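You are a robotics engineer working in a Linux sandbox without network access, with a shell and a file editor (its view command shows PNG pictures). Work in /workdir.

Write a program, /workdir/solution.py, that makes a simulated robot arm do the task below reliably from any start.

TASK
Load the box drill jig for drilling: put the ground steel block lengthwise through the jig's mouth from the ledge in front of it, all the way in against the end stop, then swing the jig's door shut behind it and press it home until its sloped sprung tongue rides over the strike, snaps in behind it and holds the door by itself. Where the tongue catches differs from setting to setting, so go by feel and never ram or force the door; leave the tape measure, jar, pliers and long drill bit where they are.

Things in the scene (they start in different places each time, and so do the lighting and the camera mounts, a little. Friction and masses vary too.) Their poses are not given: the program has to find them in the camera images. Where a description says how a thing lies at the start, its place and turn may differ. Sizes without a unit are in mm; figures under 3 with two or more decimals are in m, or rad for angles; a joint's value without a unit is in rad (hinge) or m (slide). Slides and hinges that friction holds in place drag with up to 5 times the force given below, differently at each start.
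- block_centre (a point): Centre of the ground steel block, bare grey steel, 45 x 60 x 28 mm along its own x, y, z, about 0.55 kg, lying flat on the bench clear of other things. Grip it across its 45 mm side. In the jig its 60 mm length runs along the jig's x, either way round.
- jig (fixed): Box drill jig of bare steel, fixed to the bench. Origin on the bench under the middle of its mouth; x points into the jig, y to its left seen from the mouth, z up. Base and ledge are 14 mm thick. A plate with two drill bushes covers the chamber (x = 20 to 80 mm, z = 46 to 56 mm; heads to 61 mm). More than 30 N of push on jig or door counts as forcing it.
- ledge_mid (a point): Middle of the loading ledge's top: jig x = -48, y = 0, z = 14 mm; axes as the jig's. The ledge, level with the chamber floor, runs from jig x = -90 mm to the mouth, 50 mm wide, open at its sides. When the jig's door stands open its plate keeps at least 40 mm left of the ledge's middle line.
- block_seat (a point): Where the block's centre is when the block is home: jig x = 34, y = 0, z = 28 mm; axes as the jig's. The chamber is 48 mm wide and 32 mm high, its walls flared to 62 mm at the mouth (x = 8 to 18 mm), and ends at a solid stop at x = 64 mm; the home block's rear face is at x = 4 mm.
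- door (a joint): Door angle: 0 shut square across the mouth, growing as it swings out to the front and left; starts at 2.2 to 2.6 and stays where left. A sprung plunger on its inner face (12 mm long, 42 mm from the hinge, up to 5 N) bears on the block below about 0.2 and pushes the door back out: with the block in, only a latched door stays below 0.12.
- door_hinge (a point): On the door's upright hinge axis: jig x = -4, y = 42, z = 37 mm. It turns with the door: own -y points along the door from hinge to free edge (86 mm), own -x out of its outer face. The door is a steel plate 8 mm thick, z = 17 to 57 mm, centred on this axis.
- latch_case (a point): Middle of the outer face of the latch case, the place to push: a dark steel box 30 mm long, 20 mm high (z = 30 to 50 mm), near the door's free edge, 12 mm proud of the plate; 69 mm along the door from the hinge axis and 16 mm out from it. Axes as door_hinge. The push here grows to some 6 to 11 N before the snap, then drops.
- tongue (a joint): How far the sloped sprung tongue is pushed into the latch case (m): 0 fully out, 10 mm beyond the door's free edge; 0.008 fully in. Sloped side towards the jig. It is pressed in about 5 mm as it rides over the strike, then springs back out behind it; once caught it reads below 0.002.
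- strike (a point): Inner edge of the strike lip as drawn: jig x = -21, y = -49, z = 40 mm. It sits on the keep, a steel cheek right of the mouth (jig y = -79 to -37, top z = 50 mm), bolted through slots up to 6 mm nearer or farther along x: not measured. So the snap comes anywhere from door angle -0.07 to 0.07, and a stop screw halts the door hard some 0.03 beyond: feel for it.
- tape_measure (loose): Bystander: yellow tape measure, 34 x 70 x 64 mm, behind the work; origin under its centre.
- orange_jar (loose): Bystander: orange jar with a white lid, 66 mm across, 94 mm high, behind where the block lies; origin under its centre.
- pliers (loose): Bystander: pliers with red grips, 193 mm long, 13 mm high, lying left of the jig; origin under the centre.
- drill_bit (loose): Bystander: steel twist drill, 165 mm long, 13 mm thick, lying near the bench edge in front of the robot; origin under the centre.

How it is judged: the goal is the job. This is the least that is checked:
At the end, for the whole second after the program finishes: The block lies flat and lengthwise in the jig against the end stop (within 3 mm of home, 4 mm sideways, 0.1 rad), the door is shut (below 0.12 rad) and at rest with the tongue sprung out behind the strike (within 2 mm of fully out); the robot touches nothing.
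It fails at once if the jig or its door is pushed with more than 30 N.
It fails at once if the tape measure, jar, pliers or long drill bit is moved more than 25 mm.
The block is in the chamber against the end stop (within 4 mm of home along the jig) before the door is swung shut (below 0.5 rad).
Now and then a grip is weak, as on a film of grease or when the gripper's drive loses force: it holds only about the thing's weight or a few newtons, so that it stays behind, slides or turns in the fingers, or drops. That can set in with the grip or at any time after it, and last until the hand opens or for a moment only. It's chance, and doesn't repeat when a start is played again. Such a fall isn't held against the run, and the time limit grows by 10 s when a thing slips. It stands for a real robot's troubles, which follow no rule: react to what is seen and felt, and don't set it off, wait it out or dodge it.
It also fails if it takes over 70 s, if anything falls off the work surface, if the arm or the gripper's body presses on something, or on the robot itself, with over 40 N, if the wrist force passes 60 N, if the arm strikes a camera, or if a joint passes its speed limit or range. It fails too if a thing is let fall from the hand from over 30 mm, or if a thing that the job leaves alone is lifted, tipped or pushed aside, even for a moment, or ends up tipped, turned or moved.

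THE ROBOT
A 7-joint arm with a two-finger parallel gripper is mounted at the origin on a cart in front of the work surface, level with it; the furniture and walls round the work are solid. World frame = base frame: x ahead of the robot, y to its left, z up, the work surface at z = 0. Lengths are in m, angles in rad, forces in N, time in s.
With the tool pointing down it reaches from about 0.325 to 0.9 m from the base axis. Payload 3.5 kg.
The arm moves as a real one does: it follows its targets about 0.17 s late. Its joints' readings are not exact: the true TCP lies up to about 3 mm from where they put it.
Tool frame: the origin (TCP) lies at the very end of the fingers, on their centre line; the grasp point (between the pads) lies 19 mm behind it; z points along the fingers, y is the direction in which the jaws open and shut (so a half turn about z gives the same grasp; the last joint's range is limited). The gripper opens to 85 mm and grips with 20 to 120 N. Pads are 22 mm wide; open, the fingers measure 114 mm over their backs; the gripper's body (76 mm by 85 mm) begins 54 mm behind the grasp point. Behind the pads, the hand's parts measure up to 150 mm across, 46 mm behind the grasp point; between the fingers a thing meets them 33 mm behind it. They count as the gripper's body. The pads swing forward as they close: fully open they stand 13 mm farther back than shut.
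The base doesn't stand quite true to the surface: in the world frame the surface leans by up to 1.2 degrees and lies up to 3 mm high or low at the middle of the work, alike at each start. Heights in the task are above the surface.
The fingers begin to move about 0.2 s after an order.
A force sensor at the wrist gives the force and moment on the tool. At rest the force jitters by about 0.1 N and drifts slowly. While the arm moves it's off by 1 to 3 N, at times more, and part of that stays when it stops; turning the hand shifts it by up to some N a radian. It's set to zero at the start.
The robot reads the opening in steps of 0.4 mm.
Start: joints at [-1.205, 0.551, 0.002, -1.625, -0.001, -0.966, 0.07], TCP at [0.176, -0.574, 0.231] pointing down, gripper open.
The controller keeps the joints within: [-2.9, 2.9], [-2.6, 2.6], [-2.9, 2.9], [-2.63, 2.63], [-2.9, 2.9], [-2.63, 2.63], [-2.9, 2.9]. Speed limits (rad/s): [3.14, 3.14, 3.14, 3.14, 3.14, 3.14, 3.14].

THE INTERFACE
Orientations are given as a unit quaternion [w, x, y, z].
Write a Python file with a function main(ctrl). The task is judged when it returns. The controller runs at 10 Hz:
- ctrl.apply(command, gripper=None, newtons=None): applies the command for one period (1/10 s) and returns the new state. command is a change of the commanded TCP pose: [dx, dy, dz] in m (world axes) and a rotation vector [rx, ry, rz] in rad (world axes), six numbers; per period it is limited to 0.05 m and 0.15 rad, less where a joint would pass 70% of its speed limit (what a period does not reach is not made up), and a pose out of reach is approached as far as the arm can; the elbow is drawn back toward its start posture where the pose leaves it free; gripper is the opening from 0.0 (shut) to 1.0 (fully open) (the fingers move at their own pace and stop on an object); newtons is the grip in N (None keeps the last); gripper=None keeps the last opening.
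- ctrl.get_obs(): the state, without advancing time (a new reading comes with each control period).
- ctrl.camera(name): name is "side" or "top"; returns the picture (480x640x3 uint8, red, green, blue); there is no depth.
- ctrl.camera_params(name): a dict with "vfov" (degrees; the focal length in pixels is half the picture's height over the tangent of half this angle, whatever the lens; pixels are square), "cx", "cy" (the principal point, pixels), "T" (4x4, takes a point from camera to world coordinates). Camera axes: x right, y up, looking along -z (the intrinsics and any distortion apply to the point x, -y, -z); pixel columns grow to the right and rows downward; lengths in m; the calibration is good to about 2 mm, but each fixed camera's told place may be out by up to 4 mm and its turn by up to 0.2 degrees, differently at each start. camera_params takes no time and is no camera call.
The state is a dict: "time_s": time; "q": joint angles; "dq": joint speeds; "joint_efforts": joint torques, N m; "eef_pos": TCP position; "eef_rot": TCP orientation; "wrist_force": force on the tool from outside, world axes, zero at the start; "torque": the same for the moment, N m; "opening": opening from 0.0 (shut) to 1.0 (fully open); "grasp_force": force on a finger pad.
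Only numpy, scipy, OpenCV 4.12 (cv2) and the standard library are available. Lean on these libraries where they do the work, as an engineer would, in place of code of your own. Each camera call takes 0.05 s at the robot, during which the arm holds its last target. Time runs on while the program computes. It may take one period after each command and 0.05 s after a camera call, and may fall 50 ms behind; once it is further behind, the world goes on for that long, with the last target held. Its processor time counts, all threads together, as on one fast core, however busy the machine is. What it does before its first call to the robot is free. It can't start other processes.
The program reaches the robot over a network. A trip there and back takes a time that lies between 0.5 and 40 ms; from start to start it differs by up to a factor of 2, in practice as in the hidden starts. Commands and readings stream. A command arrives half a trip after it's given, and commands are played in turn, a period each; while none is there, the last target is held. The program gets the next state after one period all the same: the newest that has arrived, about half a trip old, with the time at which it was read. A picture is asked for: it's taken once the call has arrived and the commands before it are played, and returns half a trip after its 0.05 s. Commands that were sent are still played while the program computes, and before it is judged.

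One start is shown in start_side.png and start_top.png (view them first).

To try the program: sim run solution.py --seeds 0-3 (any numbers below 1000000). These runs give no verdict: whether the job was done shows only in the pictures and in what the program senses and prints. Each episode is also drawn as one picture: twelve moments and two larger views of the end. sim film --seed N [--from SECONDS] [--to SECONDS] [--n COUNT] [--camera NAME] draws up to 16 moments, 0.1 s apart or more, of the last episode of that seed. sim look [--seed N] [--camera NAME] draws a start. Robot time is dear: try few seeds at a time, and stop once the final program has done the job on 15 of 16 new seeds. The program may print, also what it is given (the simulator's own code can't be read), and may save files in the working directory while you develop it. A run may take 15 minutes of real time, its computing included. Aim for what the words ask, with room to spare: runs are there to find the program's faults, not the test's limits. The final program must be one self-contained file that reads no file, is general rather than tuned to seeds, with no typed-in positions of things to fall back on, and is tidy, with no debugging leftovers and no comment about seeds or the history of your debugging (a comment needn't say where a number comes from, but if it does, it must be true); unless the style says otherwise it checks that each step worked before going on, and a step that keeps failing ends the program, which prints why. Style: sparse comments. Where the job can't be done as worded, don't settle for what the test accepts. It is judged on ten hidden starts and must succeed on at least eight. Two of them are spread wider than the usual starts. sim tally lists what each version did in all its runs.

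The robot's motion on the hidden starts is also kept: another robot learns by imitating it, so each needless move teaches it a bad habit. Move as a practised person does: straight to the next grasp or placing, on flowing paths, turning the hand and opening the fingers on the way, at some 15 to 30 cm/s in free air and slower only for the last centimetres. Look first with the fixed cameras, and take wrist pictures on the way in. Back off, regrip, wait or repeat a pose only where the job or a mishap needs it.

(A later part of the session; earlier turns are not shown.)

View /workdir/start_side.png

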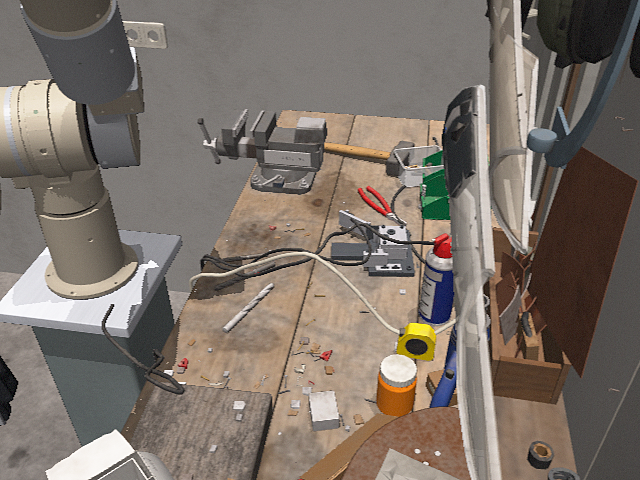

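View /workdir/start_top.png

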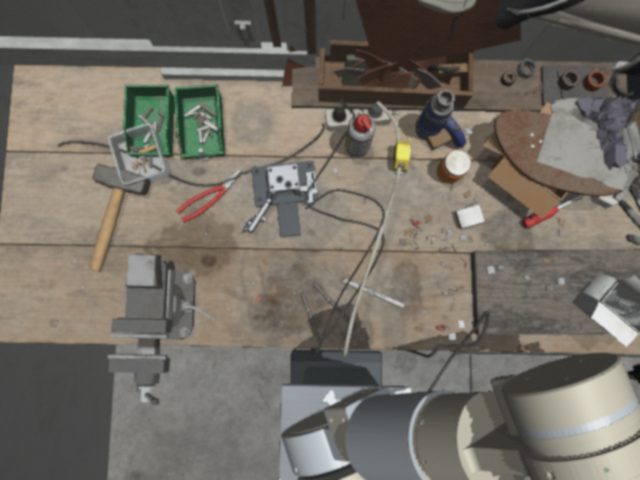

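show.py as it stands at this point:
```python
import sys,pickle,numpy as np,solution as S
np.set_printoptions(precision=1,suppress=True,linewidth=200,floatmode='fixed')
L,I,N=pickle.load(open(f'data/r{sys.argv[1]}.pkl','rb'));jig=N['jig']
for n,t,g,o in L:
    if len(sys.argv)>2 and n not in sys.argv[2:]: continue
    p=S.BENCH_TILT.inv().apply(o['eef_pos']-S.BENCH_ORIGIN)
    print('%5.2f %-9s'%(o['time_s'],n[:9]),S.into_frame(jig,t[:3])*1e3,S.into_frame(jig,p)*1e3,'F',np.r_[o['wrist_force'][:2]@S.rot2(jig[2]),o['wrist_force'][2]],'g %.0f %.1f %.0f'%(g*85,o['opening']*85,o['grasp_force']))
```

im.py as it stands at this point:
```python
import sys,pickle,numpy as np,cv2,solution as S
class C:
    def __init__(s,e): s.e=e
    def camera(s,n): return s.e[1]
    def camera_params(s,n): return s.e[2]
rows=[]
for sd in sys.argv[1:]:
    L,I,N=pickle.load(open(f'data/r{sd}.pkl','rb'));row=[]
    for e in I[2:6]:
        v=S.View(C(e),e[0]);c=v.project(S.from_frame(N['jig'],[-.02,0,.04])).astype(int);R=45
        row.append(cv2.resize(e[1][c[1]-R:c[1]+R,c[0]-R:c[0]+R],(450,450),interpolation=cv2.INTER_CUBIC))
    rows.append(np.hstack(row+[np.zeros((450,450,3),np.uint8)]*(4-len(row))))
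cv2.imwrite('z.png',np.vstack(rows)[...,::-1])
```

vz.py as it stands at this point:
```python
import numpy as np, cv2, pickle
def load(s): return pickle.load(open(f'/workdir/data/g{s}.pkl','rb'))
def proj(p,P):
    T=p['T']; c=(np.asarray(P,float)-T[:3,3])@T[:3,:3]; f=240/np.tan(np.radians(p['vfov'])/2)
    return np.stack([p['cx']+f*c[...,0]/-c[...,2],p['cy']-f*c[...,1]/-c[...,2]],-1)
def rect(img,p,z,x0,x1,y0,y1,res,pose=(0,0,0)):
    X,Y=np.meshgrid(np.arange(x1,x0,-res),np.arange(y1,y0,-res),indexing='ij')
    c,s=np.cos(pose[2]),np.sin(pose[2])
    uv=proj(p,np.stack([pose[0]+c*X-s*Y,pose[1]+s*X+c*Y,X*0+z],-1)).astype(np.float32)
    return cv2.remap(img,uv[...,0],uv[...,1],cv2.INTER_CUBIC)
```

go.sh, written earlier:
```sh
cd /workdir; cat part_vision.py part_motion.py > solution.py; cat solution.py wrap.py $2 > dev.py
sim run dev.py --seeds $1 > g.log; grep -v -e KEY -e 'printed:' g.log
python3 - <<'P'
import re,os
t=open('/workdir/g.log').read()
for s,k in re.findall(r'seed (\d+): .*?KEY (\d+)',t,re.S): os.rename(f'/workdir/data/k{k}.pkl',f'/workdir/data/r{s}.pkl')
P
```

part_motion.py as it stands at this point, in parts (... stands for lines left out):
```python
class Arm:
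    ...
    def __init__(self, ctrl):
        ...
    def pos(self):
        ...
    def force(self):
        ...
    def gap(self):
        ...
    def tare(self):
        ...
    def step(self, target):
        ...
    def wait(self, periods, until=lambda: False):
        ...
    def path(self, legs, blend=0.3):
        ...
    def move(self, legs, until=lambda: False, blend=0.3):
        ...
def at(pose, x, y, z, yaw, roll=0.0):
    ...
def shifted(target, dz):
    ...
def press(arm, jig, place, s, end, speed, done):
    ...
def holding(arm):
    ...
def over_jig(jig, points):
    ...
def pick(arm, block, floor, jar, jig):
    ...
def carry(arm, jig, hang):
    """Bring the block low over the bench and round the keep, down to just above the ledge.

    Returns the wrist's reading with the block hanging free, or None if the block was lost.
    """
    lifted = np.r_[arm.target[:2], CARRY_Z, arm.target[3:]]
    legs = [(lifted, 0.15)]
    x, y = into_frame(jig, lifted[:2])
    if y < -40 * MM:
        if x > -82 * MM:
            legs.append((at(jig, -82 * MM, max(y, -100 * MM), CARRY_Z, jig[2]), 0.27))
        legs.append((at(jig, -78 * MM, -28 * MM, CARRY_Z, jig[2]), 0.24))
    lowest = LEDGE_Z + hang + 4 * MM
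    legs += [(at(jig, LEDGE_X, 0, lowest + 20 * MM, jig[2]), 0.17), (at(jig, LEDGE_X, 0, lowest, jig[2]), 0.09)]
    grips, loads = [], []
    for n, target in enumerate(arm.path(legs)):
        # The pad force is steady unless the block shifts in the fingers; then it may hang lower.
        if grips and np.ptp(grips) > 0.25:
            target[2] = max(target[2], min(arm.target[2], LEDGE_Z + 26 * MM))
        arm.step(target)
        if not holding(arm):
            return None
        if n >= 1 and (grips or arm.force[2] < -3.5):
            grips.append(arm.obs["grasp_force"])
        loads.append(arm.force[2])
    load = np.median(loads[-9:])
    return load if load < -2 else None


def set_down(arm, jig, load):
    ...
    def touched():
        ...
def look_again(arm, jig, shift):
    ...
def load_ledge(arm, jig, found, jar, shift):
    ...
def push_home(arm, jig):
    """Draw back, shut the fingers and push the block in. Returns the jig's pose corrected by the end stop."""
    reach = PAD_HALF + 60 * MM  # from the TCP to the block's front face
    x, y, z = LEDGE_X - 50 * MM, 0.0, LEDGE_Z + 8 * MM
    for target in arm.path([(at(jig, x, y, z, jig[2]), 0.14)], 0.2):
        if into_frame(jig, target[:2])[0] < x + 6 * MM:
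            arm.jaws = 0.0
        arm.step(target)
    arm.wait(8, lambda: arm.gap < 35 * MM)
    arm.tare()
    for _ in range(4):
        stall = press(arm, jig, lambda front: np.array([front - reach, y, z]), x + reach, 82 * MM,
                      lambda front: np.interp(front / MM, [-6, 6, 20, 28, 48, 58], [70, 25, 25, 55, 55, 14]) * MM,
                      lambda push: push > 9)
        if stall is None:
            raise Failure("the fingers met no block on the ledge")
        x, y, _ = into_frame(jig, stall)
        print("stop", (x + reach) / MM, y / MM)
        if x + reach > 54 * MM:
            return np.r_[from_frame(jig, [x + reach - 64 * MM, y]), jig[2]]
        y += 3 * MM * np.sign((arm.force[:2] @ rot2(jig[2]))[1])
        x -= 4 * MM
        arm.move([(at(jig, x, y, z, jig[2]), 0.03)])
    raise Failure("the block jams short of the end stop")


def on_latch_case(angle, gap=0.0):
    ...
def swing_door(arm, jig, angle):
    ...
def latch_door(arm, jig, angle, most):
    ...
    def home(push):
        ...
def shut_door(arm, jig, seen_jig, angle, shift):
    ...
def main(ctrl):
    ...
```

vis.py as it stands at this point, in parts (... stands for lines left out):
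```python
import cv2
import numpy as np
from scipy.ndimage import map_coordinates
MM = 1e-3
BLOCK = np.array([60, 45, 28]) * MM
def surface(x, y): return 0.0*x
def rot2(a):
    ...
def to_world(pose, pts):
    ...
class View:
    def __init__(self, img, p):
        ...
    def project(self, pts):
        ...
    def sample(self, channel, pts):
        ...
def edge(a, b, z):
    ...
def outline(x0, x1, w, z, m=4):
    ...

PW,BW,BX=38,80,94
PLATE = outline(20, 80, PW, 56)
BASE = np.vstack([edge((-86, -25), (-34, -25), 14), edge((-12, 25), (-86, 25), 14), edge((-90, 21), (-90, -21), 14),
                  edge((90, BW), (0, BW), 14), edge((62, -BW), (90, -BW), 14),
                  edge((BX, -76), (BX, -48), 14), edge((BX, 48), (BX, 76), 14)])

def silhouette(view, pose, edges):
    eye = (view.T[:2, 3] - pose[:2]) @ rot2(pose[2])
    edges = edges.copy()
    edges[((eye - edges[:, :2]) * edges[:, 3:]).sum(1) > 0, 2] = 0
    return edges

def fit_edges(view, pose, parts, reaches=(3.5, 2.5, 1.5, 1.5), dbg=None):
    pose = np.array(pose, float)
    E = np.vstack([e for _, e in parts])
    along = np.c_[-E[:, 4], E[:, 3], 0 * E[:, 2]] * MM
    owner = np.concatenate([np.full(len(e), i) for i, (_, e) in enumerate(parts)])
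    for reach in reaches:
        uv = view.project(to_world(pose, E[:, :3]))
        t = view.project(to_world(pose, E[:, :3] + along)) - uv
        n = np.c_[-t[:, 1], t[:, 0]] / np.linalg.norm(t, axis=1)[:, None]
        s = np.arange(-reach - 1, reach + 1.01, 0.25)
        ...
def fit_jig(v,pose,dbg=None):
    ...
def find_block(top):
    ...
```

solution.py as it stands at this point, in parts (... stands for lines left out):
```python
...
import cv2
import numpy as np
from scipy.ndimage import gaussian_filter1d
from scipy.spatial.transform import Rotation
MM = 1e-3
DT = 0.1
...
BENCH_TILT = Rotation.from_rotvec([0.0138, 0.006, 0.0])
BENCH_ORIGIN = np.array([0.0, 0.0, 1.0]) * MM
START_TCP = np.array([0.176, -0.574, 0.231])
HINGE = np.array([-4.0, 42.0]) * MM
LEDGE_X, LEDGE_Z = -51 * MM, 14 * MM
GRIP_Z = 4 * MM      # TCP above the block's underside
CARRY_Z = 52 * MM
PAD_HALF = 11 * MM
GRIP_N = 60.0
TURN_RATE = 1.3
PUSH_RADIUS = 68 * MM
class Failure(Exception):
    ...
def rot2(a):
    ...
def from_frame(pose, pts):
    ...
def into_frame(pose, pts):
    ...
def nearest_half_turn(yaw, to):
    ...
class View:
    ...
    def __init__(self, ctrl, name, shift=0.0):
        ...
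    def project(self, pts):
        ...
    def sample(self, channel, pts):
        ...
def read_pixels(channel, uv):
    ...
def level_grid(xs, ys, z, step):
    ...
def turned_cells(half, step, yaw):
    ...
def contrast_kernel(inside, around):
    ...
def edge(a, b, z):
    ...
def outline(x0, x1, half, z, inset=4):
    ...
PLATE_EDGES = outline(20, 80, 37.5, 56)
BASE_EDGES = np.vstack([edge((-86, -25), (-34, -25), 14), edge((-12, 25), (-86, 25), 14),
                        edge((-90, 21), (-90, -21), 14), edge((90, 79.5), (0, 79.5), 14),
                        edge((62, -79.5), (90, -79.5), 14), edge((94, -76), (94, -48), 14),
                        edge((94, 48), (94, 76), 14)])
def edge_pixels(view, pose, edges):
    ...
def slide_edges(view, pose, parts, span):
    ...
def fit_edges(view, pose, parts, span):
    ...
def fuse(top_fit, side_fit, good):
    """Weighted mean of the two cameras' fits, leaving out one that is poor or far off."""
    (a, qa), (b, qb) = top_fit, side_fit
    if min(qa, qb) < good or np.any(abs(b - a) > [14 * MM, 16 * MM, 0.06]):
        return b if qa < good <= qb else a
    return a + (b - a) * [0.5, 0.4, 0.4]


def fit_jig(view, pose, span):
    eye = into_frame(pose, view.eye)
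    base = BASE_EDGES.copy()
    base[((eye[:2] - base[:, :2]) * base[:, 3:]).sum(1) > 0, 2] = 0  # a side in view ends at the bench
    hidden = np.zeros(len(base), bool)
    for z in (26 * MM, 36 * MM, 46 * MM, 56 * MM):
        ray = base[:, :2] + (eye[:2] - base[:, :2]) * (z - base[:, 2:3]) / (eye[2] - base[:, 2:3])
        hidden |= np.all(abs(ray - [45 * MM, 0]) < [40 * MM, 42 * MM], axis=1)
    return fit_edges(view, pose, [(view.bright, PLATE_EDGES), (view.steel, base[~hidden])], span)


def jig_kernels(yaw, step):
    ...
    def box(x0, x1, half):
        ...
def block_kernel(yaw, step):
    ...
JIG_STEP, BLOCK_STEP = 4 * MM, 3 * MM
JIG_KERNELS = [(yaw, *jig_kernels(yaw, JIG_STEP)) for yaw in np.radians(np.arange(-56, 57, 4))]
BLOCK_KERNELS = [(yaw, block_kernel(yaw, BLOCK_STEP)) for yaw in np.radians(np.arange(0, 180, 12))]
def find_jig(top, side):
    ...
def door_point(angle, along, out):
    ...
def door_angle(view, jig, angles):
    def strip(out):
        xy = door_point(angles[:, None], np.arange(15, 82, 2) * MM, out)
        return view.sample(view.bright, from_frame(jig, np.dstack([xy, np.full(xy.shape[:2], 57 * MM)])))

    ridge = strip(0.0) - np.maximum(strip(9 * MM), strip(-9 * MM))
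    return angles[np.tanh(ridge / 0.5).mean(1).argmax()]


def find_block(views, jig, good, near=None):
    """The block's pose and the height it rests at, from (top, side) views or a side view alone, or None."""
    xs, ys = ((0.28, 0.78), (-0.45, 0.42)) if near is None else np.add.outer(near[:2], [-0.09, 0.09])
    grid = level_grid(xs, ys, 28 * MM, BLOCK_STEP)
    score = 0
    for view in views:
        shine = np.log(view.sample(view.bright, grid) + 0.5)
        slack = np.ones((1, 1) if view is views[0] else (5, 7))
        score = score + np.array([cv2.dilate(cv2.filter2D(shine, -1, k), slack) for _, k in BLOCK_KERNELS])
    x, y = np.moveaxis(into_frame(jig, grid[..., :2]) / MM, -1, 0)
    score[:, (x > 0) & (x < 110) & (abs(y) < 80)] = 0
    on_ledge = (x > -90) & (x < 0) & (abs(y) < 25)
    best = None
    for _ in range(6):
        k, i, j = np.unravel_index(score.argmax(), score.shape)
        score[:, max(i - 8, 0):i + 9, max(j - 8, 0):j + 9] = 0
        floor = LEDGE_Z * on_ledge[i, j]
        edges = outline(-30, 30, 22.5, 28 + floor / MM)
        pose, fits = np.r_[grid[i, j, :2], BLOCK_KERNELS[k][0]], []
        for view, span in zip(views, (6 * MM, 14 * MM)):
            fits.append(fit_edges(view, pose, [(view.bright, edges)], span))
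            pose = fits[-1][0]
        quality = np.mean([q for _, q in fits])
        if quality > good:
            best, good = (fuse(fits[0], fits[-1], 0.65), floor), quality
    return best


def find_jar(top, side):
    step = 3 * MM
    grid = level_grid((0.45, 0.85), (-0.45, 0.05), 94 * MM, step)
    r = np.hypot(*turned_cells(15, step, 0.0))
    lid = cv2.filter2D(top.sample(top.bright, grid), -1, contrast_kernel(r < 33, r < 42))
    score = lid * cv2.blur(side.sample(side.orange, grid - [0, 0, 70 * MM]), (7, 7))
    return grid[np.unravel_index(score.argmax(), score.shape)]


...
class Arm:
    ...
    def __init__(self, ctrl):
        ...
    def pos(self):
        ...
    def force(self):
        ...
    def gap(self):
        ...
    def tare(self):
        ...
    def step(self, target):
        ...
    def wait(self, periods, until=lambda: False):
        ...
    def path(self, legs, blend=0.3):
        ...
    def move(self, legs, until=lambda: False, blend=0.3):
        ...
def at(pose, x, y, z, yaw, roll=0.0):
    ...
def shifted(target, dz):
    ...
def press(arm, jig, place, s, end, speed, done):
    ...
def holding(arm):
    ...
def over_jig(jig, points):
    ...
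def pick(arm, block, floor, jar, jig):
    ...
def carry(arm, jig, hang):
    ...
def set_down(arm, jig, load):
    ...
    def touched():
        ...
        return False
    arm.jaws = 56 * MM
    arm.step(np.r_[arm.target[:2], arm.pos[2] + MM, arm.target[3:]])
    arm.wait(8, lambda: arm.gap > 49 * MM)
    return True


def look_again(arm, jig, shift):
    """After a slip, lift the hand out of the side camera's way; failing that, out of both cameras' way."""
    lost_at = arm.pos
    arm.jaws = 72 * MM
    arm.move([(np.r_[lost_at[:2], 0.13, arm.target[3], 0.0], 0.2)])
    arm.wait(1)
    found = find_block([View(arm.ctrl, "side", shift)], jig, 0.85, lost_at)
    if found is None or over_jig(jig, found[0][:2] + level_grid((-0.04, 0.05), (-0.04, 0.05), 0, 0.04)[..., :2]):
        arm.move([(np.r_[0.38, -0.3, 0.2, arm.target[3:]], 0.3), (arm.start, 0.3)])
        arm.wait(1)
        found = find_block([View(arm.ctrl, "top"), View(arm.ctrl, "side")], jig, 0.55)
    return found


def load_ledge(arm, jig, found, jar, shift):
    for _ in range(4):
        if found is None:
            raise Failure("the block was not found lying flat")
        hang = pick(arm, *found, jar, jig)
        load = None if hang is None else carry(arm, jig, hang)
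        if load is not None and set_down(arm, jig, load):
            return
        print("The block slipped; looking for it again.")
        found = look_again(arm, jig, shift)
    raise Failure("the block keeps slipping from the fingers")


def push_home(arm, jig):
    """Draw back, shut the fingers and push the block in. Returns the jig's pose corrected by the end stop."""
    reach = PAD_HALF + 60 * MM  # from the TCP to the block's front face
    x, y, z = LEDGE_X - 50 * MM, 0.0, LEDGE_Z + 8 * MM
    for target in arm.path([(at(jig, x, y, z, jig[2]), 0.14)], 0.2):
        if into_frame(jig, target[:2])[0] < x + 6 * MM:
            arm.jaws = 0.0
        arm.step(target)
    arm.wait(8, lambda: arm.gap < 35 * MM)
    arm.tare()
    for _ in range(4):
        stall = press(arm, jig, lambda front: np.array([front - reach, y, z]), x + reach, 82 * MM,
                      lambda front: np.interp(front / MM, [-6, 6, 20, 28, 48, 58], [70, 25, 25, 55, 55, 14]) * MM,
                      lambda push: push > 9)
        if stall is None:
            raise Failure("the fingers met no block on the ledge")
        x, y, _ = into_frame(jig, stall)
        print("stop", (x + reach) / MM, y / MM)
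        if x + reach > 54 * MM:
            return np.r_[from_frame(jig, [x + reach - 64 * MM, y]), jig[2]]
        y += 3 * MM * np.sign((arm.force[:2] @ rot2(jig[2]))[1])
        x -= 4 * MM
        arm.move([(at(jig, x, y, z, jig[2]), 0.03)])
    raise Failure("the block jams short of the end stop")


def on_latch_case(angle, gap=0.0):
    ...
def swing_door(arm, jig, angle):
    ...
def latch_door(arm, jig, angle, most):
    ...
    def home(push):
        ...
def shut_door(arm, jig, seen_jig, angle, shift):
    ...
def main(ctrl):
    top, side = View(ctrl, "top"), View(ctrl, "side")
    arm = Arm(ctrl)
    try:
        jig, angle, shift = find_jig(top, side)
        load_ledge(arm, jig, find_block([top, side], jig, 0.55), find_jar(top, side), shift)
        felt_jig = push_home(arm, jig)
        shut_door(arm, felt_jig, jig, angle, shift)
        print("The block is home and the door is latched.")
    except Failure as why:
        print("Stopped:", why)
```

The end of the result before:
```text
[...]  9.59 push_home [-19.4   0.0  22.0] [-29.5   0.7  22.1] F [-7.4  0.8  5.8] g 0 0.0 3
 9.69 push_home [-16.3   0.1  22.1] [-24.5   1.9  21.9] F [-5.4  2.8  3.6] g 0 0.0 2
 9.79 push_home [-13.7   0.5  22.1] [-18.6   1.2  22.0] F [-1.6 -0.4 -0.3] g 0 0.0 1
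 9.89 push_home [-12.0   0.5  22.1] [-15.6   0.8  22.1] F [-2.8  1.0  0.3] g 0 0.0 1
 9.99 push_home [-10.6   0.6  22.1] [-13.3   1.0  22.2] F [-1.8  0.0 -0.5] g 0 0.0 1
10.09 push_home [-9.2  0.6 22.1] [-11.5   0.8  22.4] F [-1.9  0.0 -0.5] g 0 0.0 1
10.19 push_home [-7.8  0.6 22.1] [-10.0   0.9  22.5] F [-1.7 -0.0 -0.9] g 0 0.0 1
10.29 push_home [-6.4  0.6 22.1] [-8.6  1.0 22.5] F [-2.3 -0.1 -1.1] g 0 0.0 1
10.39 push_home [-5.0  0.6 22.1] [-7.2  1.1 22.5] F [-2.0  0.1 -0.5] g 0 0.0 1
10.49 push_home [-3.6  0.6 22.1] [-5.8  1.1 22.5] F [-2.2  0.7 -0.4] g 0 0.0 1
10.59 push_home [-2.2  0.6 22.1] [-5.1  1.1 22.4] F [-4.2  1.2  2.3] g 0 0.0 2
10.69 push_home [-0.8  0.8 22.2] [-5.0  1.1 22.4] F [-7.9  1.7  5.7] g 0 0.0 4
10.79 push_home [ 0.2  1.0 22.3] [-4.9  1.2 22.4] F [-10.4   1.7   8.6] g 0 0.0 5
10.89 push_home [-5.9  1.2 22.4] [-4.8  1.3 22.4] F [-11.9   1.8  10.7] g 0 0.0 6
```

```bash
cd /workdir; sed -i 's/LEDGE_Z + 26 \* MM/LEDGE_Z + 27 * MM/; s/\[70, 25, 25, 55, 55, 14\]/[70, 25, 25, 42, 42, 14]/' part_motion.py
mk(){ cat > $1 <<E
ST={'n':0}
CARRY_Z=$3
def HOOK(s,names,t,g):
    if 'carry' in names and (0<ST['n']<3 or ST['n']==0 and ($2)):
        ST['n']+=1; return 0.58
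    return g
E
}
mk e1.py "True" 0.052; mk e2.py "into_frame(NOTE['jig'],t[:2])[1]>-0.2" 0.03;  mk e3.py "into_frame(NOTE['jig'],t[:2])[1]>-0.06" 0.04
bash go.sh 10 e1.py; bash go.sh 11 e2.py; bash go.sh 6 e3.py
```

```text
seed 10: ran (24.58 s, 0.28 s of it while the program computed)
  peaks (forces smoothed over 0.04 s; joint_speed as a share of its limit): {'wrist_N': 16.42, 'joint_speed': 0.21}
    The block slipped; looking for it again.
    touch 19.529573021081955 [-1.30238978  0.86706512  6.59113674] -6.238896618049426
    stop 64.48557186547676 0.29491187031327665
    [ 0.6 -0.1  0.1 -0.1  0.3  0.6  1.1  1.3  1.7  3.2  3.6  4.1  3.6  2.
      1.9  3.1  3.   4.9  7.5]
    door -0.024999999999999883
    The block is home and the door is latched.
seed 10 drawn, picture: /workdir/pics/film_33_10.png
1 run
seed 11: ran (26.97 s, 0.26 s of it while the program computed)
  peaks (forces smoothed over 0.04 s; joint_speed as a share of its limit): {'wrist_N': 18.21, 'joint_speed': 0.36}
    The block slipped; looking for it again.
    touch 19.33484647154955 [-1.45083445 -0.15168234  2.50375276] -5.485808264180657
    stop 66.32869849573278 0.45938058982787283
    [0.8 0.3 0.7 0.6 1.4 1.4 3.6 3.9 2.9 2.  1.2 2.1 2.2 5.5 8.8]
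    door 0.03500000000000017
    The block is home and the door is latched.
seed 11 drawn, picture: /workdir/pics/film_34_11.png
1 run
seed 6: ran (26.57 s, 0.26 s of it while the program computed)
  peaks (forces smoothed over 0.04 s; joint_speed as a share of its limit): {'wrist_N': 14.55, 'joint_speed': 0.22}
    The block slipped; looking for it again.
    touch 31.719477349549802 [-1.69016235 -0.29405565  4.94801366] -3.801010977269333
    stop 61.4183033413399 0.8869790726341836
    [0.3 0.6 0.6 0.9 0.9 1.3 1.4 1.9 1.7 4.  4.6 5.1 2.3 3.1 2.5 3.3 2.9 4.9
     7.4]
    door 0.040000000000000174
    The block is home and the door is latched.
seed 6 drawn, picture: /workdir/pics/film_35_6.png
1 run
```

```bash
cd /workdir; python3 show.py 10 | sed -n 32,85p; python3 show.py 6 | sed -n 52,150p | awk 'NR%2==1'; python3 show.py 11 look_again | awk 'NR%3==1'; python3 im.py 10 11 6
```

View /workdir/pics/film_35_6.png

```text
 3.48 pick      [  -6.8 -361.2    4.0] [  -5.3 -361.3    5.4] F [ 2.5 -0.8  4.6] g 0 43.6 66
 3.58 carry     [  -6.8 -361.2    6.9] [  -5.3 -361.3    5.4] F [ 1.1 -1.2  5.0] g 49 43.6 66
 3.67 carry     [  -6.8 -361.2   14.4] [  -6.8 -360.5    5.5] F [ 1.6 -1.3 -5.8] g 49 43.6 65
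 3.77 carry     [  -6.8 -361.2   26.5] [  -7.9 -360.3   10.5] F [ 0.9 -1.6  0.4] g 49 49.4 0
 3.88 carry     [  -7.7 -357.9   39.6] [  -7.3 -360.7   20.7] F [ 0.2 -1.8  0.1] g 0 49.4 0
 3.98 carry     [ -11.0 -346.5   48.0] [  -6.9 -359.2   33.4] F [ 0.8 -0.7 -0.0] g 0 49.4 0
 4.08 carry     [ -16.6 -327.1   51.8] [  -7.7 -351.9   44.2] F [ 0.8 -1.4 -0.3] g 0 36.0 0
 4.17 look_agai [ -16.2 -328.2   55.4] [ -12.7 -336.3   50.1] F [0.2 0.4 0.9] g 72 21.3 0
 4.28 look_agai [ -15.1 -331.3   64.9] [ -15.1 -328.2   54.1] F [ 0.3  0.7 -0.2] g 72 6.1 0
 4.38 look_agai [ -13.4 -336.1   80.2] [ -16.7 -329.4   60.4] F [-0.0 -0.7 -1.3] g 72 19.5 0
 4.47 look_agai [ -11.2 -342.1   99.2] [ -15.0 -332.8   72.4] F [ 0.3 -1.1 -0.8] g 72 34.2 0
 4.58 look_agai [  -9.4 -347.2  115.3] [ -12.7 -338.4   89.1] F [-0.4 -2.6 -0.4] g 72 49.4 0
 4.67 look_agai [  -8.2 -350.5  125.5] [ -10.3 -344.0  106.1] F [ 0.5 -1.4 -0.5] g 72 63.8 0
 4.78 look_agai [  -7.7 -351.9  130.0] [  -8.6 -348.3  119.4] F [ 0.2 -0.4  0.0] g 72 72.1 0
 4.88 look_agai [  -7.7 -351.9  130.0] [  -7.8 -350.5  126.9] F [ 0.7 -0.1  0.6] g 72 72.1 0
 5.03 look_agai [ -11.0 -355.6  132.7] [  -8.5 -351.2  129.2] F [ 0.4 -1.4 -0.3] g 72 72.1 0
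 5.13 look_agai [ -19.8 -365.6  139.9] [ -10.4 -353.1  130.9] F [ 0.0 -0.5 -1.3] g 72 72.1 0
 5.23 look_agai [ -33.9 -381.6  151.4] [ -16.0 -360.5  136.4] F [ 0.8 -0.7 -1.0] g 72 72.1 0
 5.33 look_agai [ -51.3 -401.4  165.7] [ -27.4 -373.7  146.0] F [ 2.0 -1.2 -0.6] g 72 72.1 0
 5.43 look_agai [ -68.7 -421.3  179.9] [ -42.3 -391.4  158.9] F [ 0.9 -0.7 -2.0] g 72 72.1 0
 5.53 look_agai [ -85.6 -442.4  191.8] [ -58.8 -411.0  173.0] F [ 0.9 -0.4 -0.8] g 72 72.1 0
 5.63 look_agai [-101.9 -465.2  200.3] [ -75.8 -431.5  186.0] F [ 1.2  0.2 -0.1] g 72 72.1 0
 5.73 look_agai [-117.5 -489.9  205.4] [ -92.9 -453.1  196.2] F [0.8 0.2 0.4] g 72 72.1 0
 5.83 look_agai [-132.8 -515.5  208.9] [-108.8 -476.6  203.4] F [ 1.5 -2.0  0.1] g 72 72.1 0
 5.93 look_agai [-148.0 -541.2  212.3] [-124.3 -501.2  208.4] F [ 0.4 -0.2  1.1] g 72 72.1 0
 6.03 look_agai [-163.3 -566.8  215.7] [-139.7 -526.3  211.9] F [0.5 1.5 1.3] g 72 72.1 0
 6.13 look_agai [-178.5 -592.4  219.1] [-155.0 -551.6  215.2] F [-0.6 -1.9 -1.5] g 72 72.1 0
 6.23 look_agai [-193.7 -618.0  222.5] [-170.2 -577.0  218.5] F [-0.1 -2.2 -0.3] g 72 72.1 0
 6.33 look_agai [-209.0 -643.6  225.9] [-185.4 -602.4  221.8] F [ 0.7  0.7 -2.0] g 72 72.1 0
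 6.43 look_agai [-224.2 -669.2  229.4] [-200.7 -627.8  225.1] F [-0.8 -2.2  0.9] g 72 72.1 0
 6.53 look_agai [-239.5 -694.8  232.8] [-215.9 -653.3  228.4] F [-0.5  0.6 -1.0] g 72 72.1 0
 6.63 look_agai [-253.2 -717.9  235.9] [-231.1 -678.7  231.6] F [ 1.5  1.7 -0.4] g 72 72.1 0
 6.73 look_agai [-262.3 -733.2  237.9] [-245.6 -702.8  234.5] F [ 0.1 -0.8 -0.4] g 72 72.1 0
 6.83 look_agai [-267.1 -741.1  239.0] [-257.6 -721.6  236.5] F [-0.6 -0.8  0.9] g 72 72.1 0
 6.93 look_agai [-267.1 -741.1  239.0] [-265.4 -733.6  237.7] F [-0.2 -1.7  0.9] g 72 72.1 0
 7.23 pick      [-264.0 -736.5  237.6] [-266.7 -739.4  239.3] F [-0.0 -0.4 -0.1] g 72 72.1 0
 7.33 pick      [-255.8 -724.4  234.0] [-265.3 -737.7  238.2] F [-0.2 -0.9  0.7] g 72 72.1 0
 7.43 pick      [-242.7 -704.9  228.2] [-260.0 -729.3  235.4] F [-0.8 -1.5 -0.8] g 72 72.1 0
 7.53 pick      [-226.4 -680.7  221.0] [-249.1 -713.7  231.0] F [-0.7 -0.4  2.3] g 72 72.1 0
 7.63 pick      [-210.1 -656.6  213.8] [-234.6 -692.9  225.2] F [ 0.3 -1.0  0.4] g 72 72.1 0
 7.73 pick      [-193.8 -632.4  206.6] [-218.4 -669.6  218.7] F [-0.2 -1.4  1.9] g 72 72.1 0
 7.83 pick      [-177.5 -608.3  199.5] [-202.2 -645.7  211.9] F [ 0.8 -1.4  0.7] g 72 72.1 0
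 7.93 pick      [-161.3 -584.1  192.3] [-185.9 -621.7  204.9] F [ 0.2 -2.8  0.4] g 72 72.1 0
 8.03 pick      [-145.0 -560.0  185.1] [-169.6 -597.7  197.8] F [-0.1 -2.0 -0.6] g 72 72.1 0
 8.13 pick      [-128.7 -535.8  177.9] [-153.4 -573.6  190.8] F [-1.0  1.3  0.3] g 72 72.1 0
 8.23 pick      [-112.4 -511.7  170.7] [-137.1 -549.6  183.6] F [-1.8  0.3  0.7] g 72 72.1 0
 8.33 pick      [ -96.1 -487.5  163.6] [-120.8 -525.5  176.5] F [-0.8 -0.1  0.9] g 72 72.1 0
 8.43 pick      [ -79.9 -463.4  156.4] [-104.4 -501.5  169.9] F [-0.4 -0.6  0.3] g 72 72.1 0
 8.53 pick      [ -63.6 -439.2  149.2] [ -88.0 -477.5  162.9] F [-0.3 -0.7 -0.5] g 72 72.1 0
 8.63 pick      [ -47.3 -415.1  142.0] [ -71.8 -453.4  155.8] F [-1.4 -0.2  1.6] g 72 72.1 0
 8.73 pick      [ -31.2 -391.1  134.7] [ -55.5 -429.2  148.6] F [-0.1 -0.8 -0.9] g 72 72.1 0
 8.83 pick      [ -18.6 -372.5  124.6] [ -39.2 -405.4  141.2] F [-0.4  0.6 -1.5] g 72 72.1 0
 8.93 pick      [ -11.1 -361.4  110.5] [ -25.1 -384.2  132.3] F [-0.8 -0.0 -0.3] g 72 72.1 0
 9.03 pick      [  -8.7 -357.8   92.4] [ -14.6 -369.2  120.3] F [1.2 1.0 0.5] g 72 72.1 0
 5.47 carry     [-59.1  -8.4  40.8] [-71.2 -27.4  42.5] F [-0.8  0.3  0.8] g 0 49.4 0
 5.67 carry     [-51.0   0.0  40.8] [-56.7  -5.1  42.3] F [-1.5  0.1  0.9] g 0 36.0 0
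 5.87 look_agai [-51.9  -0.8  54.5] [-52.7  -1.2  43.1] F [-1.8 -0.0 -0.7] g 72 6.1 0
 6.07 look_agai [-54.2  -2.9  90.6] [-53.4  -1.1  63.0] F [-2.7 -0.2  0.3] g 72 34.2 0
 6.27 look_agai [-56.2  -4.7 122.2] [-53.7  -2.9 100.6] F [-2.1  0.0  1.9] g 72 63.8 0
 6.47 look_agai [-56.7  -5.1 130.0] [-55.3  -4.4 125.9] F [-2.2 -0.6  0.2] g 72 72.1 0
 6.72 look_agai [-67.6 -22.5 132.9] [-58.8  -7.3 129.5] F [-1.2  1.2 -0.2] g 72 72.1 0
 6.92 look_agai [-96.1 -68.0 140.6] [-74.5 -32.3 134.3] F [-1.1 -0.1  1.0] g 72 72.1 0
 7.12 look_agai [-127.6 -118.4  149.1] [-102.7  -79.6  143.4] F [-2.1  0.3  1.4] g 72 72.1 0
 7.33 look_agai [-159.2 -168.7  157.6] [-133.8 -129.9  152.4] F [-1.8  0.1  0.9] g 72 72.1 0
 7.53 look_agai [-190.7 -219.0  166.1] [-165.3 -180.2  161.1] F [-2.7 -1.6 -1.4] g 72 72.1 0
 7.72 look_agai [-222.2 -269.4  174.6] [-196.8 -230.5  169.8] F [-2.1 -0.9  1.4] g 72 72.1 0
 7.92 look_agai [-253.8 -319.7  183.1] [-228.0 -280.9  178.4] F [-1.4 -0.7  0.1] g 72 72.1 0
 8.12 look_agai [-285.3 -370.0  191.6] [-259.7 -330.9  186.8] F [-2.3 -0.5  0.8] g 72 72.1 0
 8.32 look_agai [-318.6 -419.1  199.8] [-292.0 -380.4  194.9] F [-2.0 -0.6  1.2] g 72 72.1 0
 8.53 look_agai [-356.7 -464.7  206.9] [-326.7 -429.0  203.5] F [-2.5  0.2  0.8] g 72 72.1 0
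 8.72 look_agai [-396.4 -509.2  213.8] [-365.4 -474.0  210.4] F [-2.2 -0.2  1.1] g 72 72.1 0
 8.93 look_agai [-436.0 -553.7  220.6] [-404.9 -518.2  217.0] F [-2.2  0.7  0.2] g 72 72.1 0
 9.12 look_agai [-475.7 -598.2  227.4] [-444.5 -562.4  223.6] F [-1.1  1.7  1.0] g 72 72.1 0
 9.32 look_agai [-515.2 -642.5  234.2] [-484.1 -606.7  230.2] F [ 1.8  0.4 -0.2] g 72 72.1 0
 9.53 look_agai [-539.6 -669.8  238.4] [-521.5 -647.7  235.8] F [-0.8 -0.5 -0.9] g 72 72.1 0
 9.72 look_agai [-542.6 -673.1  239.0] [-541.9 -668.3  238.6] F [-1.3 -0.2 -0.4] g 72 72.1 0
10.12 pick      [-530.3 -656.7  236.0] [-540.5 -669.9  238.7] F [-0.5 -0.8  0.7] g 72 72.1 0
10.32 pick      [-498.1 -613.7  228.1] [-523.0 -646.2  234.4] F [-1.1 -1.2 -0.0] g 72 72.1 0
10.52 pick      [-462.6 -566.1  219.5] [-489.5 -602.9  227.4] F [ 0.7  0.9 -0.7] g 72 72.1 0
10.72 pick      [-427.0 -518.5  210.8] [-453.9 -555.9  219.3] F [ 1.2 -1.8 -1.8] g 72 72.1 0
10.92 pick      [-391.5 -471.0  202.1] [-418.4 -508.5  210.9] F [-1.1  0.6  0.9] g 72 72.1 0
11.12 pick      [-356.0 -423.4  193.4] [-382.8 -461.1  202.4] F [-0.6  0.2  1.1] g 72 72.1 0
11.32 pick      [-320.4 -375.9  184.8] [-347.3 -413.7  193.8] F [-1.5  0.1  0.0] g 72 72.1 0
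11.52 pick      [-284.9 -328.3  176.1] [-311.7 -366.3  185.3] F [-0.5  0.4  1.4] g 72 72.1 0
11.72 pick      [-249.3 -280.8  167.4] [-276.0 -318.9  177.2] F [1.0 0.2 0.7] g 72 72.1 0
11.92 pick      [-213.8 -233.2  158.8] [-241.4 -271.0  168.2] F [ 0.0 -0.7  0.8] g 72 72.1 0
12.12 pick      [-178.2 -185.6  150.1] [-205.8 -223.6  159.5] F [-2.1 -0.1  1.3] g 72 72.1 0
12.32 pick      [-142.7 -138.1  141.4] [-169.9 -176.1  150.7] F [-0.3 -0.3  0.6] g 72 72.1 0
12.52 pick      [-107.2  -90.5  132.8] [-134.5 -128.4  141.8] F [-1.2 -0.1 -1.9] g 72 72.1 0
12.72 pick      [-80.7 -55.1 116.1] [-100.0  -82.0  131.8] F [-3.9  0.9  0.2] g 72 72.1 0
12.92 pick      [-75.3 -47.8  80.9] [-79.6 -53.6 109.4] F [-2.0  0.1  1.0] g 72 72.1 0
13.12 pick      [-75.3 -47.8  47.8] [-75.8 -47.8  72.9] F [-1.2  0.4  0.3] g 72 72.1 0
13.32 pick      [-75.3 -47.8  26.5] [-75.5 -48.0  43.1] F [-1.8 -1.8 -1.2] g 72 72.1 0
13.52 pick      [-75.3 -47.8  16.0] [-75.3 -47.6  24.7] F [-2.0  0.5 -1.1] g 72 72.1 0
13.72 pick      [-75.3 -47.8  16.0] [-76.0 -47.5  17.1] F [-2.2 -0.7 -0.4] g 0 72.1 0
13.92 pick      [-75.3 -47.8  16.0] [-74.7 -47.1  17.2] F [-2.4 -0.5 20.2] g 0 44.3 17
14.12 carry     [-75.3 -47.8  18.9] [-73.8 -47.1  17.7] F [-2.2  0.5  5.5] g 0 42.9 64
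14.32 carry     [-77.0 -42.9  33.3] [-77.4 -47.3  21.2] F [-2.8  0.2 -5.9] g 0 42.9 63
14.52 carry     [-69.0 -20.8  45.0] [-75.6 -39.1  37.1] F [-2.4 -2.5 -3.9] g 0 42.9 63
14.72 carry     [-53.9  -3.0  47.3] [-63.5 -13.9  46.9] F [-1.4 -0.1 -4.9] g 0 42.9 63
14.92 carry     [-51.0   0.0  37.2] [-53.0  -1.6  44.5] F [-2.4  0.1 -4.9] g 0 42.9 63
15.12 set_down  [-51.0  -0.0  33.4] [-52.6  -0.3  35.3] F [-1.8 -0.1 -5.6] g 0 42.9 63
15.32 set_down  [-51.0  -0.0  32.1] [-51.0  -0.3  33.6] F [-1.9 -0.3 -5.3] g 0 42.9 63
15.52 set_down  [-51.0  -0.0  30.8] [-50.9   0.2  32.3] F [-2.1 -0.5 -5.2] g 0 42.9 63
 5.35 look_agai [-80.1 -70.1  33.6] [-80.1 -81.8  30.9] F [1.3 3.3 0.0] g 72 21.3 0
 5.65 look_agai [-79.5 -86.5  76.7] [-80.6 -76.1  51.4] F [ 0.5  1.6 -1.5] g 72 34.2 0
 5.95 look_agai [ -78.9 -104.4  123.8] [-78.4 -95.5 104.6] F [1.3 0.1 0.1] g 72 72.1 0
 6.31 look_agai [ -78.6 -112.3  130.8] [ -78.6 -106.7  129.7] F [ 0.6  0.7 -0.1] g 72 72.1 0
 6.61 look_agai [ -76.0 -180.9  140.7] [ -77.7 -140.2  134.6] F [-0.1  1.5  0.1] g 72 72.1 0
 6.91 look_agai [ -72.6 -269.9  153.5] [ -73.9 -224.1  147.6] F [ 2.9 -1.1  1.4] g 72 72.1 0
 7.21 look_agai [ -69.2 -358.9  166.3] [ -70.1 -312.8  160.5] F [ 0.6 -0.0 -0.4] g 72 72.1 0
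 7.51 look_agai [ -65.9 -447.9  179.1] [ -68.1 -401.6  173.0] F [-1.1  1.7 -0.1] g 72 72.1 0
 7.81 look_agai [ -62.5 -537.0  191.9] [ -65.0 -490.2  186.2] F [1.5 0.9 1.6] g 72 72.1 0
 8.11 look_agai [ -75.6 -622.5  203.7] [ -66.2 -578.1  198.4] F [ 1.1  0.5 -0.5] g 72 72.1 0
 8.41 look_agai [-115.2 -702.5  214.0] [ -95.4 -660.0  209.0] F [ 0.6 -0.2  0.8] g 72 72.1 0
 8.71 look_agai [-155.4 -782.4  224.2] [-135.1 -739.4  219.0] F [-0.9  0.1 -0.2] g 72 72.1 0
 9.01 look_agai [-195.4 -861.9  234.4] [-175.2 -818.8  228.8] F [ 0.4 -1.3  0.3] g 72 72.1 0
 9.31 look_agai [-213.2 -897.2  239.0] [-209.9 -883.9  236.2] F [-1.1 -0.1  0.2] g 72 72.1 0
```

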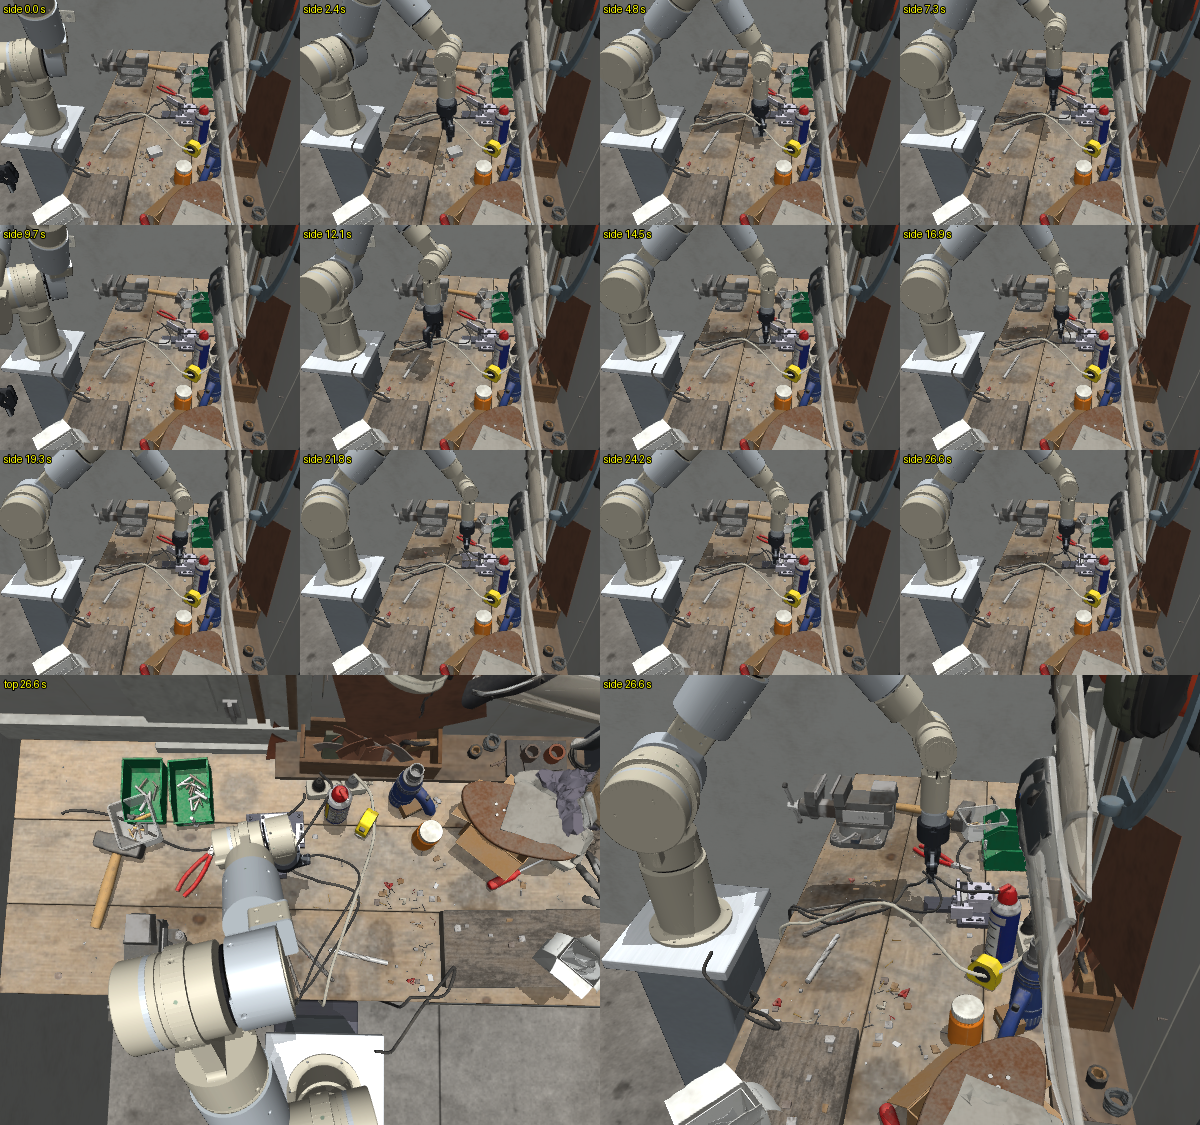

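```bash
cd /workdir; cat > c5.py <<'E'
import sys,pickle,numpy as np,cv2,solution as S
class C:
    def __init__(s,e): s.e=e
    def camera(s,n): return s.e[1]
    def camera_params(s,n): return s.e[2]
R=[]
for sd in sys.argv[1:]:
    L,I,N=pickle.load(open(f'data/r{sd}.pkl','rb'))
    V=[S.View(C(e),e[0]) for e in I[:2]];jig,_,sh=S.find_jig(*V)
    b=S.find_block([S.View(C(e),e[0]) for e in I[3:5]],jig,.55) if len(I)>4 else S.find_block(V,jig,.55)
    v=S.View(C(I[2]),'side',sh)
    print(b,S.fit_edges(v,b[0],[(v.bright,S.outline(-30,30,22.5,28))],.006),S.find_block([v],jig,.3,b[0]))
    c=v.project(np.r_[b[0][:2],.03]).astype(int);R.append(cv2.resize(I[2][1][c[1]-60:c[1]+40,c[0]-50:c[0]+50],(500,500),interpolation=cv2.INTER_CUBIC))
cv2.imwrite('z.png',np.hstack(R)[...,::-1])
E
python3 c5.py 10 11 6
```

View /workdir/z.png

```text
(array([ 0.47415242, -0.21871799,  0.02610799]), np.float64(0.0)) (array([ 0.47473825, -0.22066951,  0.00598309]), 0.7908533811569214) (array([ 0.47473938, -0.22066338,  0.00648049]), np.float64(0.0))
(array([0.45188339, 0.11605444, 0.10801868]), np.float64(0.0)) (array([0.45215326, 0.11503389, 0.10866527]), 0.6511517763137817) (array([ 0.45788118,  0.08613611, -0.0018647 ]), np.float64(0.0))
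(array([0.59080232, 0.0896116 , 0.12005341]), np.float64(0.0)) (array([0.59235494, 0.0896934 , 0.04882021]), 0.9342014193534851) (array([0.66603407, 0.08437611, 1.58258118]), np.float64(0.0))
```

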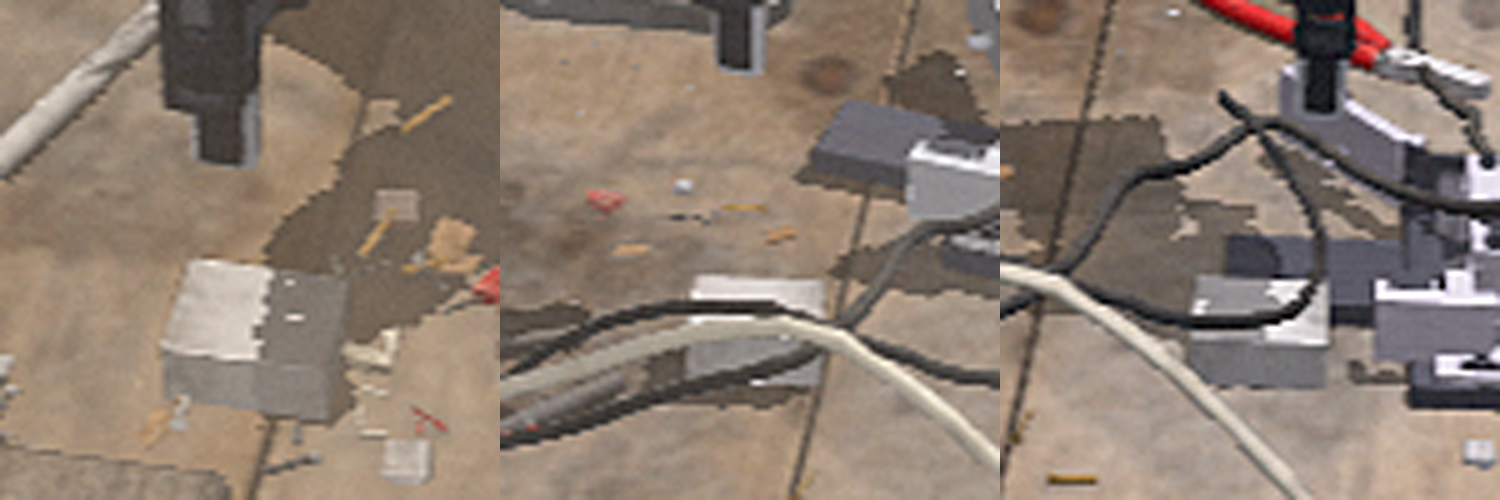

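```bash
cd /workdir; python3 - <<'E'
s=open('part_vision.py').read()
a=s.index('def find_block');b=s.index('def find_jar')
s=s[:a]+'''def find_block(top, side, jig):
    """The block's pose and the height it rests at (the bench or the ledge)."""
    grid = level_grid((0.28, 0.78), (-0.45, 0.42), 28 * MM, BLOCK_STEP)
    score = 0
    for view, slack in ((top, (1, 1)), (side, (5, 7))):
        shine = np.log(view.sample(view.bright, grid) + 0.5)
        score = score + np.array([cv2.dilate(cv2.filter2D(shine, -1, k), np.ones(slack)) for _, k in BLOCK_KERNELS])
    x, y = np.moveaxis(into_frame(jig, grid[..., :2]) / MM, -1, 0)
    score[:, (x > 0) & (x < 110) & (abs(y) < 80)] = 0
    on_ledge = (x > -90) & (x < 0) & (abs(y) < 25)
    candidates = []
    for _ in range(6):
        k, i, j = np.unravel_index(score.argmax(), score.shape)
        score[:, max(i - 8, 0):i + 9, max(j - 8, 0):j + 9] = 0
        floor = LEDGE_Z * on_ledge[i, j]
        face = outline(-30, 30, 22.5, 28 + floor / MM)
        from_top = fit_edges(top, np.r_[grid[i, j, :2], BLOCK_KERNELS[k][0]], [(top.bright, face)], 6 * MM)
        from_side = fit_edges(side, from_top[0], [(side.bright, face)], 14 * MM)
        candidates.append(((from_top[1] + from_side[1]) / 2, fuse(from_top, from_side, 0.65), floor))
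    quality, pose, floor = max(candidates, key=lambda c: c[0])
    if quality < 0.55:
        raise Failure("the block was not found lying flat")
    return pose, floor


def find_block_near(side, guess):
    """The pose of the block on the bench near a guess, from the side camera alone, or None."""
    face = outline(-30, 30, 22.5, 28)
    parts = [(side.bright, face), (side.steel, silhouette(side, guess, face))]
    pose, quality = max((fit_edges(side, guess + [0, 0, turn], parts, 36 * MM) for turn in (0.0, -0.15, 0.15)),
                        key=lambda fit: fit[1])
    return pose if quality > 0.75 else None


'''+s[b:]
s=s.replace('''def fit_jig(view, pose, span):
    eye = into_frame(pose, view.eye)
    base = BASE_EDGES.copy()
    base[((eye[:2] - base[:, :2]) * base[:, 3:]).sum(1) > 0, 2] = 0  # a side in view ends at the bench
''','''def silhouette(view, pose, edges):
    """A top face's edges, with those whose sides face the camera moved down to the bench."""
    edges = edges.copy()
    edges[((into_frame(pose, view.eye[:2]) - edges[:, :2]) * edges[:, 3:]).sum(1) > 0, 2] = 0
    return edges


def fit_jig(view, pose, span):
    eye = into_frame(pose, view.eye)
    base = silhouette(view, pose, BASE_EDGES)
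''')
open('part_vision.py','w').write(s)
m=open('part_motion.py').read()
a=m.index('def look_again');b=m.index('def push_home')
m=m[:a]+'''def look_again(arm, jig, shift):
    """After a slip, lift the hand out of the side camera's way; failing that, out of both cameras' way."""
    lost_at = np.r_[arm.pos[:2], arm.target[3]]
    arm.jaws = 72 * MM
    arm.move([(at(lost_at, 0, 0, 0.125, arm.target[3]), 0.2)])
    block = find_block_near(View(arm.ctrl, "side", shift), lost_at)
    if block is not None and not over_jig(jig, from_frame(block, outline(-36, 36, 30, 0)[:, :2])):
        return block, 0.0
    arm.move([(np.r_[0.38, -0.3, 0.2, arm.target[3:]], 0.3), (arm.start, 0.3)])
    return find_block(View(arm.ctrl, "top"), View(arm.ctrl, "side"), jig)


def load_ledge(arm, jig, block, floor, jar, shift):
    for attempt in range(4):
        if attempt:
            print("The block slipped; looking for it again.")
            block, floor = look_again(arm, jig, shift)
        hang = pick(arm, block, floor, jar, jig)
        load = None if hang is None else carry(arm, jig, hang)
        if load is not None and set_down(arm, jig, load):
            return
    raise Failure("the block keeps slipping from the fingers")


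'''+m[b:]
m=m.replace("        load_ledge(arm, jig, find_block([top, side], jig, 0.55), find_jar(top, side), shift)","        block, floor = find_block(top, side, jig)\n        load_ledge(arm, jig, block, floor, find_jar(top, side), shift)")
open('part_motion.py','w').write(m)
E
cat part_vision.py part_motion.py > solution.py
cat > c6.py <<'E'
import sys,pickle,numpy as np,cv2,solution as S,glob,re
from vz import load
np.set_printoptions(precision=1,suppress=True,linewidth=200)
class C:
    def __init__(s,e): s.e=e
    def camera(s,n): return s.e[1]
    def camera_params(s,n): return s.e[2]
rng=np.random.default_rng(0)
def test(v,b,tag):
    out=[]
    for _ in range(12):
        r=S.find_block_near(v,b+rng.uniform(-1,1,3)*[.025,.025,.2]); out.append(np.nan if r is None else max(np.linalg.norm((r-b)[:2])*1e3,abs(r-b)[2]*57))
    fp=sum(S.find_block_near(v,np.r_[b[:2]+rng.uniform(.06,.2)*S.rot2(rng.uniform(0,6.3))[0],rng.uniform(-1,1)]) is not None for _ in range(12))
    print(tag,np.array(out),fp)
for sd in (10,11,6):
    L,I,N=pickle.load(open(f'data/r{sd}.pkl','rb'))
    V=[S.View(C(e),e[0]) for e in I[:2]];jig,_,sh=S.find_jig(*V)
    b,_=S.find_block(*[S.View(C(e),e[0]) for e in I[3:5]],jig)
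    test(S.View(C(I[2]),'side',sh),b,sd)
for s in (0,1,2,8,9,20,23,25,29,39):
    d=load(s);V=[S.View(C((0,d[c],d[c+'_p'])),c) for c in('top','side')];jig,_,sh=S.find_jig(*V);b,_=S.find_block(*V,jig)
    test(S.View(C((0,d['side'],d['side_p'])),'side',sh),b,s)
E
python3 c6.py
```

```text
10 [1.6 1.6 1.6 1.6 1.6 1.6 1.6 1.6 1.7 1.6 1.6 1.6] 0
11 [nan nan nan nan nan nan nan nan nan nan nan nan] 0
6 [3.8 3.3 3.8 nan nan nan 3.3 3.3 nan 3.8 nan nan] 0
0 [0.3 0.3 0.3 0.3 0.3 0.3 0.3 0.3 0.3 0.3 0.3 0.3] 0
1 [0.5 0.5 0.5 0.5 0.5 0.5 0.5 0.5 0.5 0.5 0.5 0.5] 0
2 [1.3 1.3 1.3 1.3 1.3 1.3 1.3 1.3 1.3 1.3 1.3 1.3] 0
8 [1.2 1.  1.2 1.2 1.2 1.1 1.2 1.2 1.  1.1 1.2 1.1] 0
9 [1.3 1.3 1.3 1.3 1.3 1.3 1.3 1.3 1.3 1.3 1.3 1.3] 0
20 [1.4 1.4 1.4 1.4 1.4 1.4 1.4 1.4 1.4 1.4 1.4 1.4] 0
23 [1.5 1.5 1.5 1.5 1.5 1.5 1.5 1.5 1.5 1.5 1.5 1.5] 0
25 [1. 1. 1. 1. 1. 1. 1. 1. 1. 1. 1. 1.] 0
29 [0.8 0.8 0.8 0.8 0.8 0.8 0.8 0.8 0.8 0.8 0.8 0.8] 0
39 [0.2 0.2 0.2 0.2 0.2 0.2 0.2 0.2 0.2 0.2 0.2 0.2] 0
```

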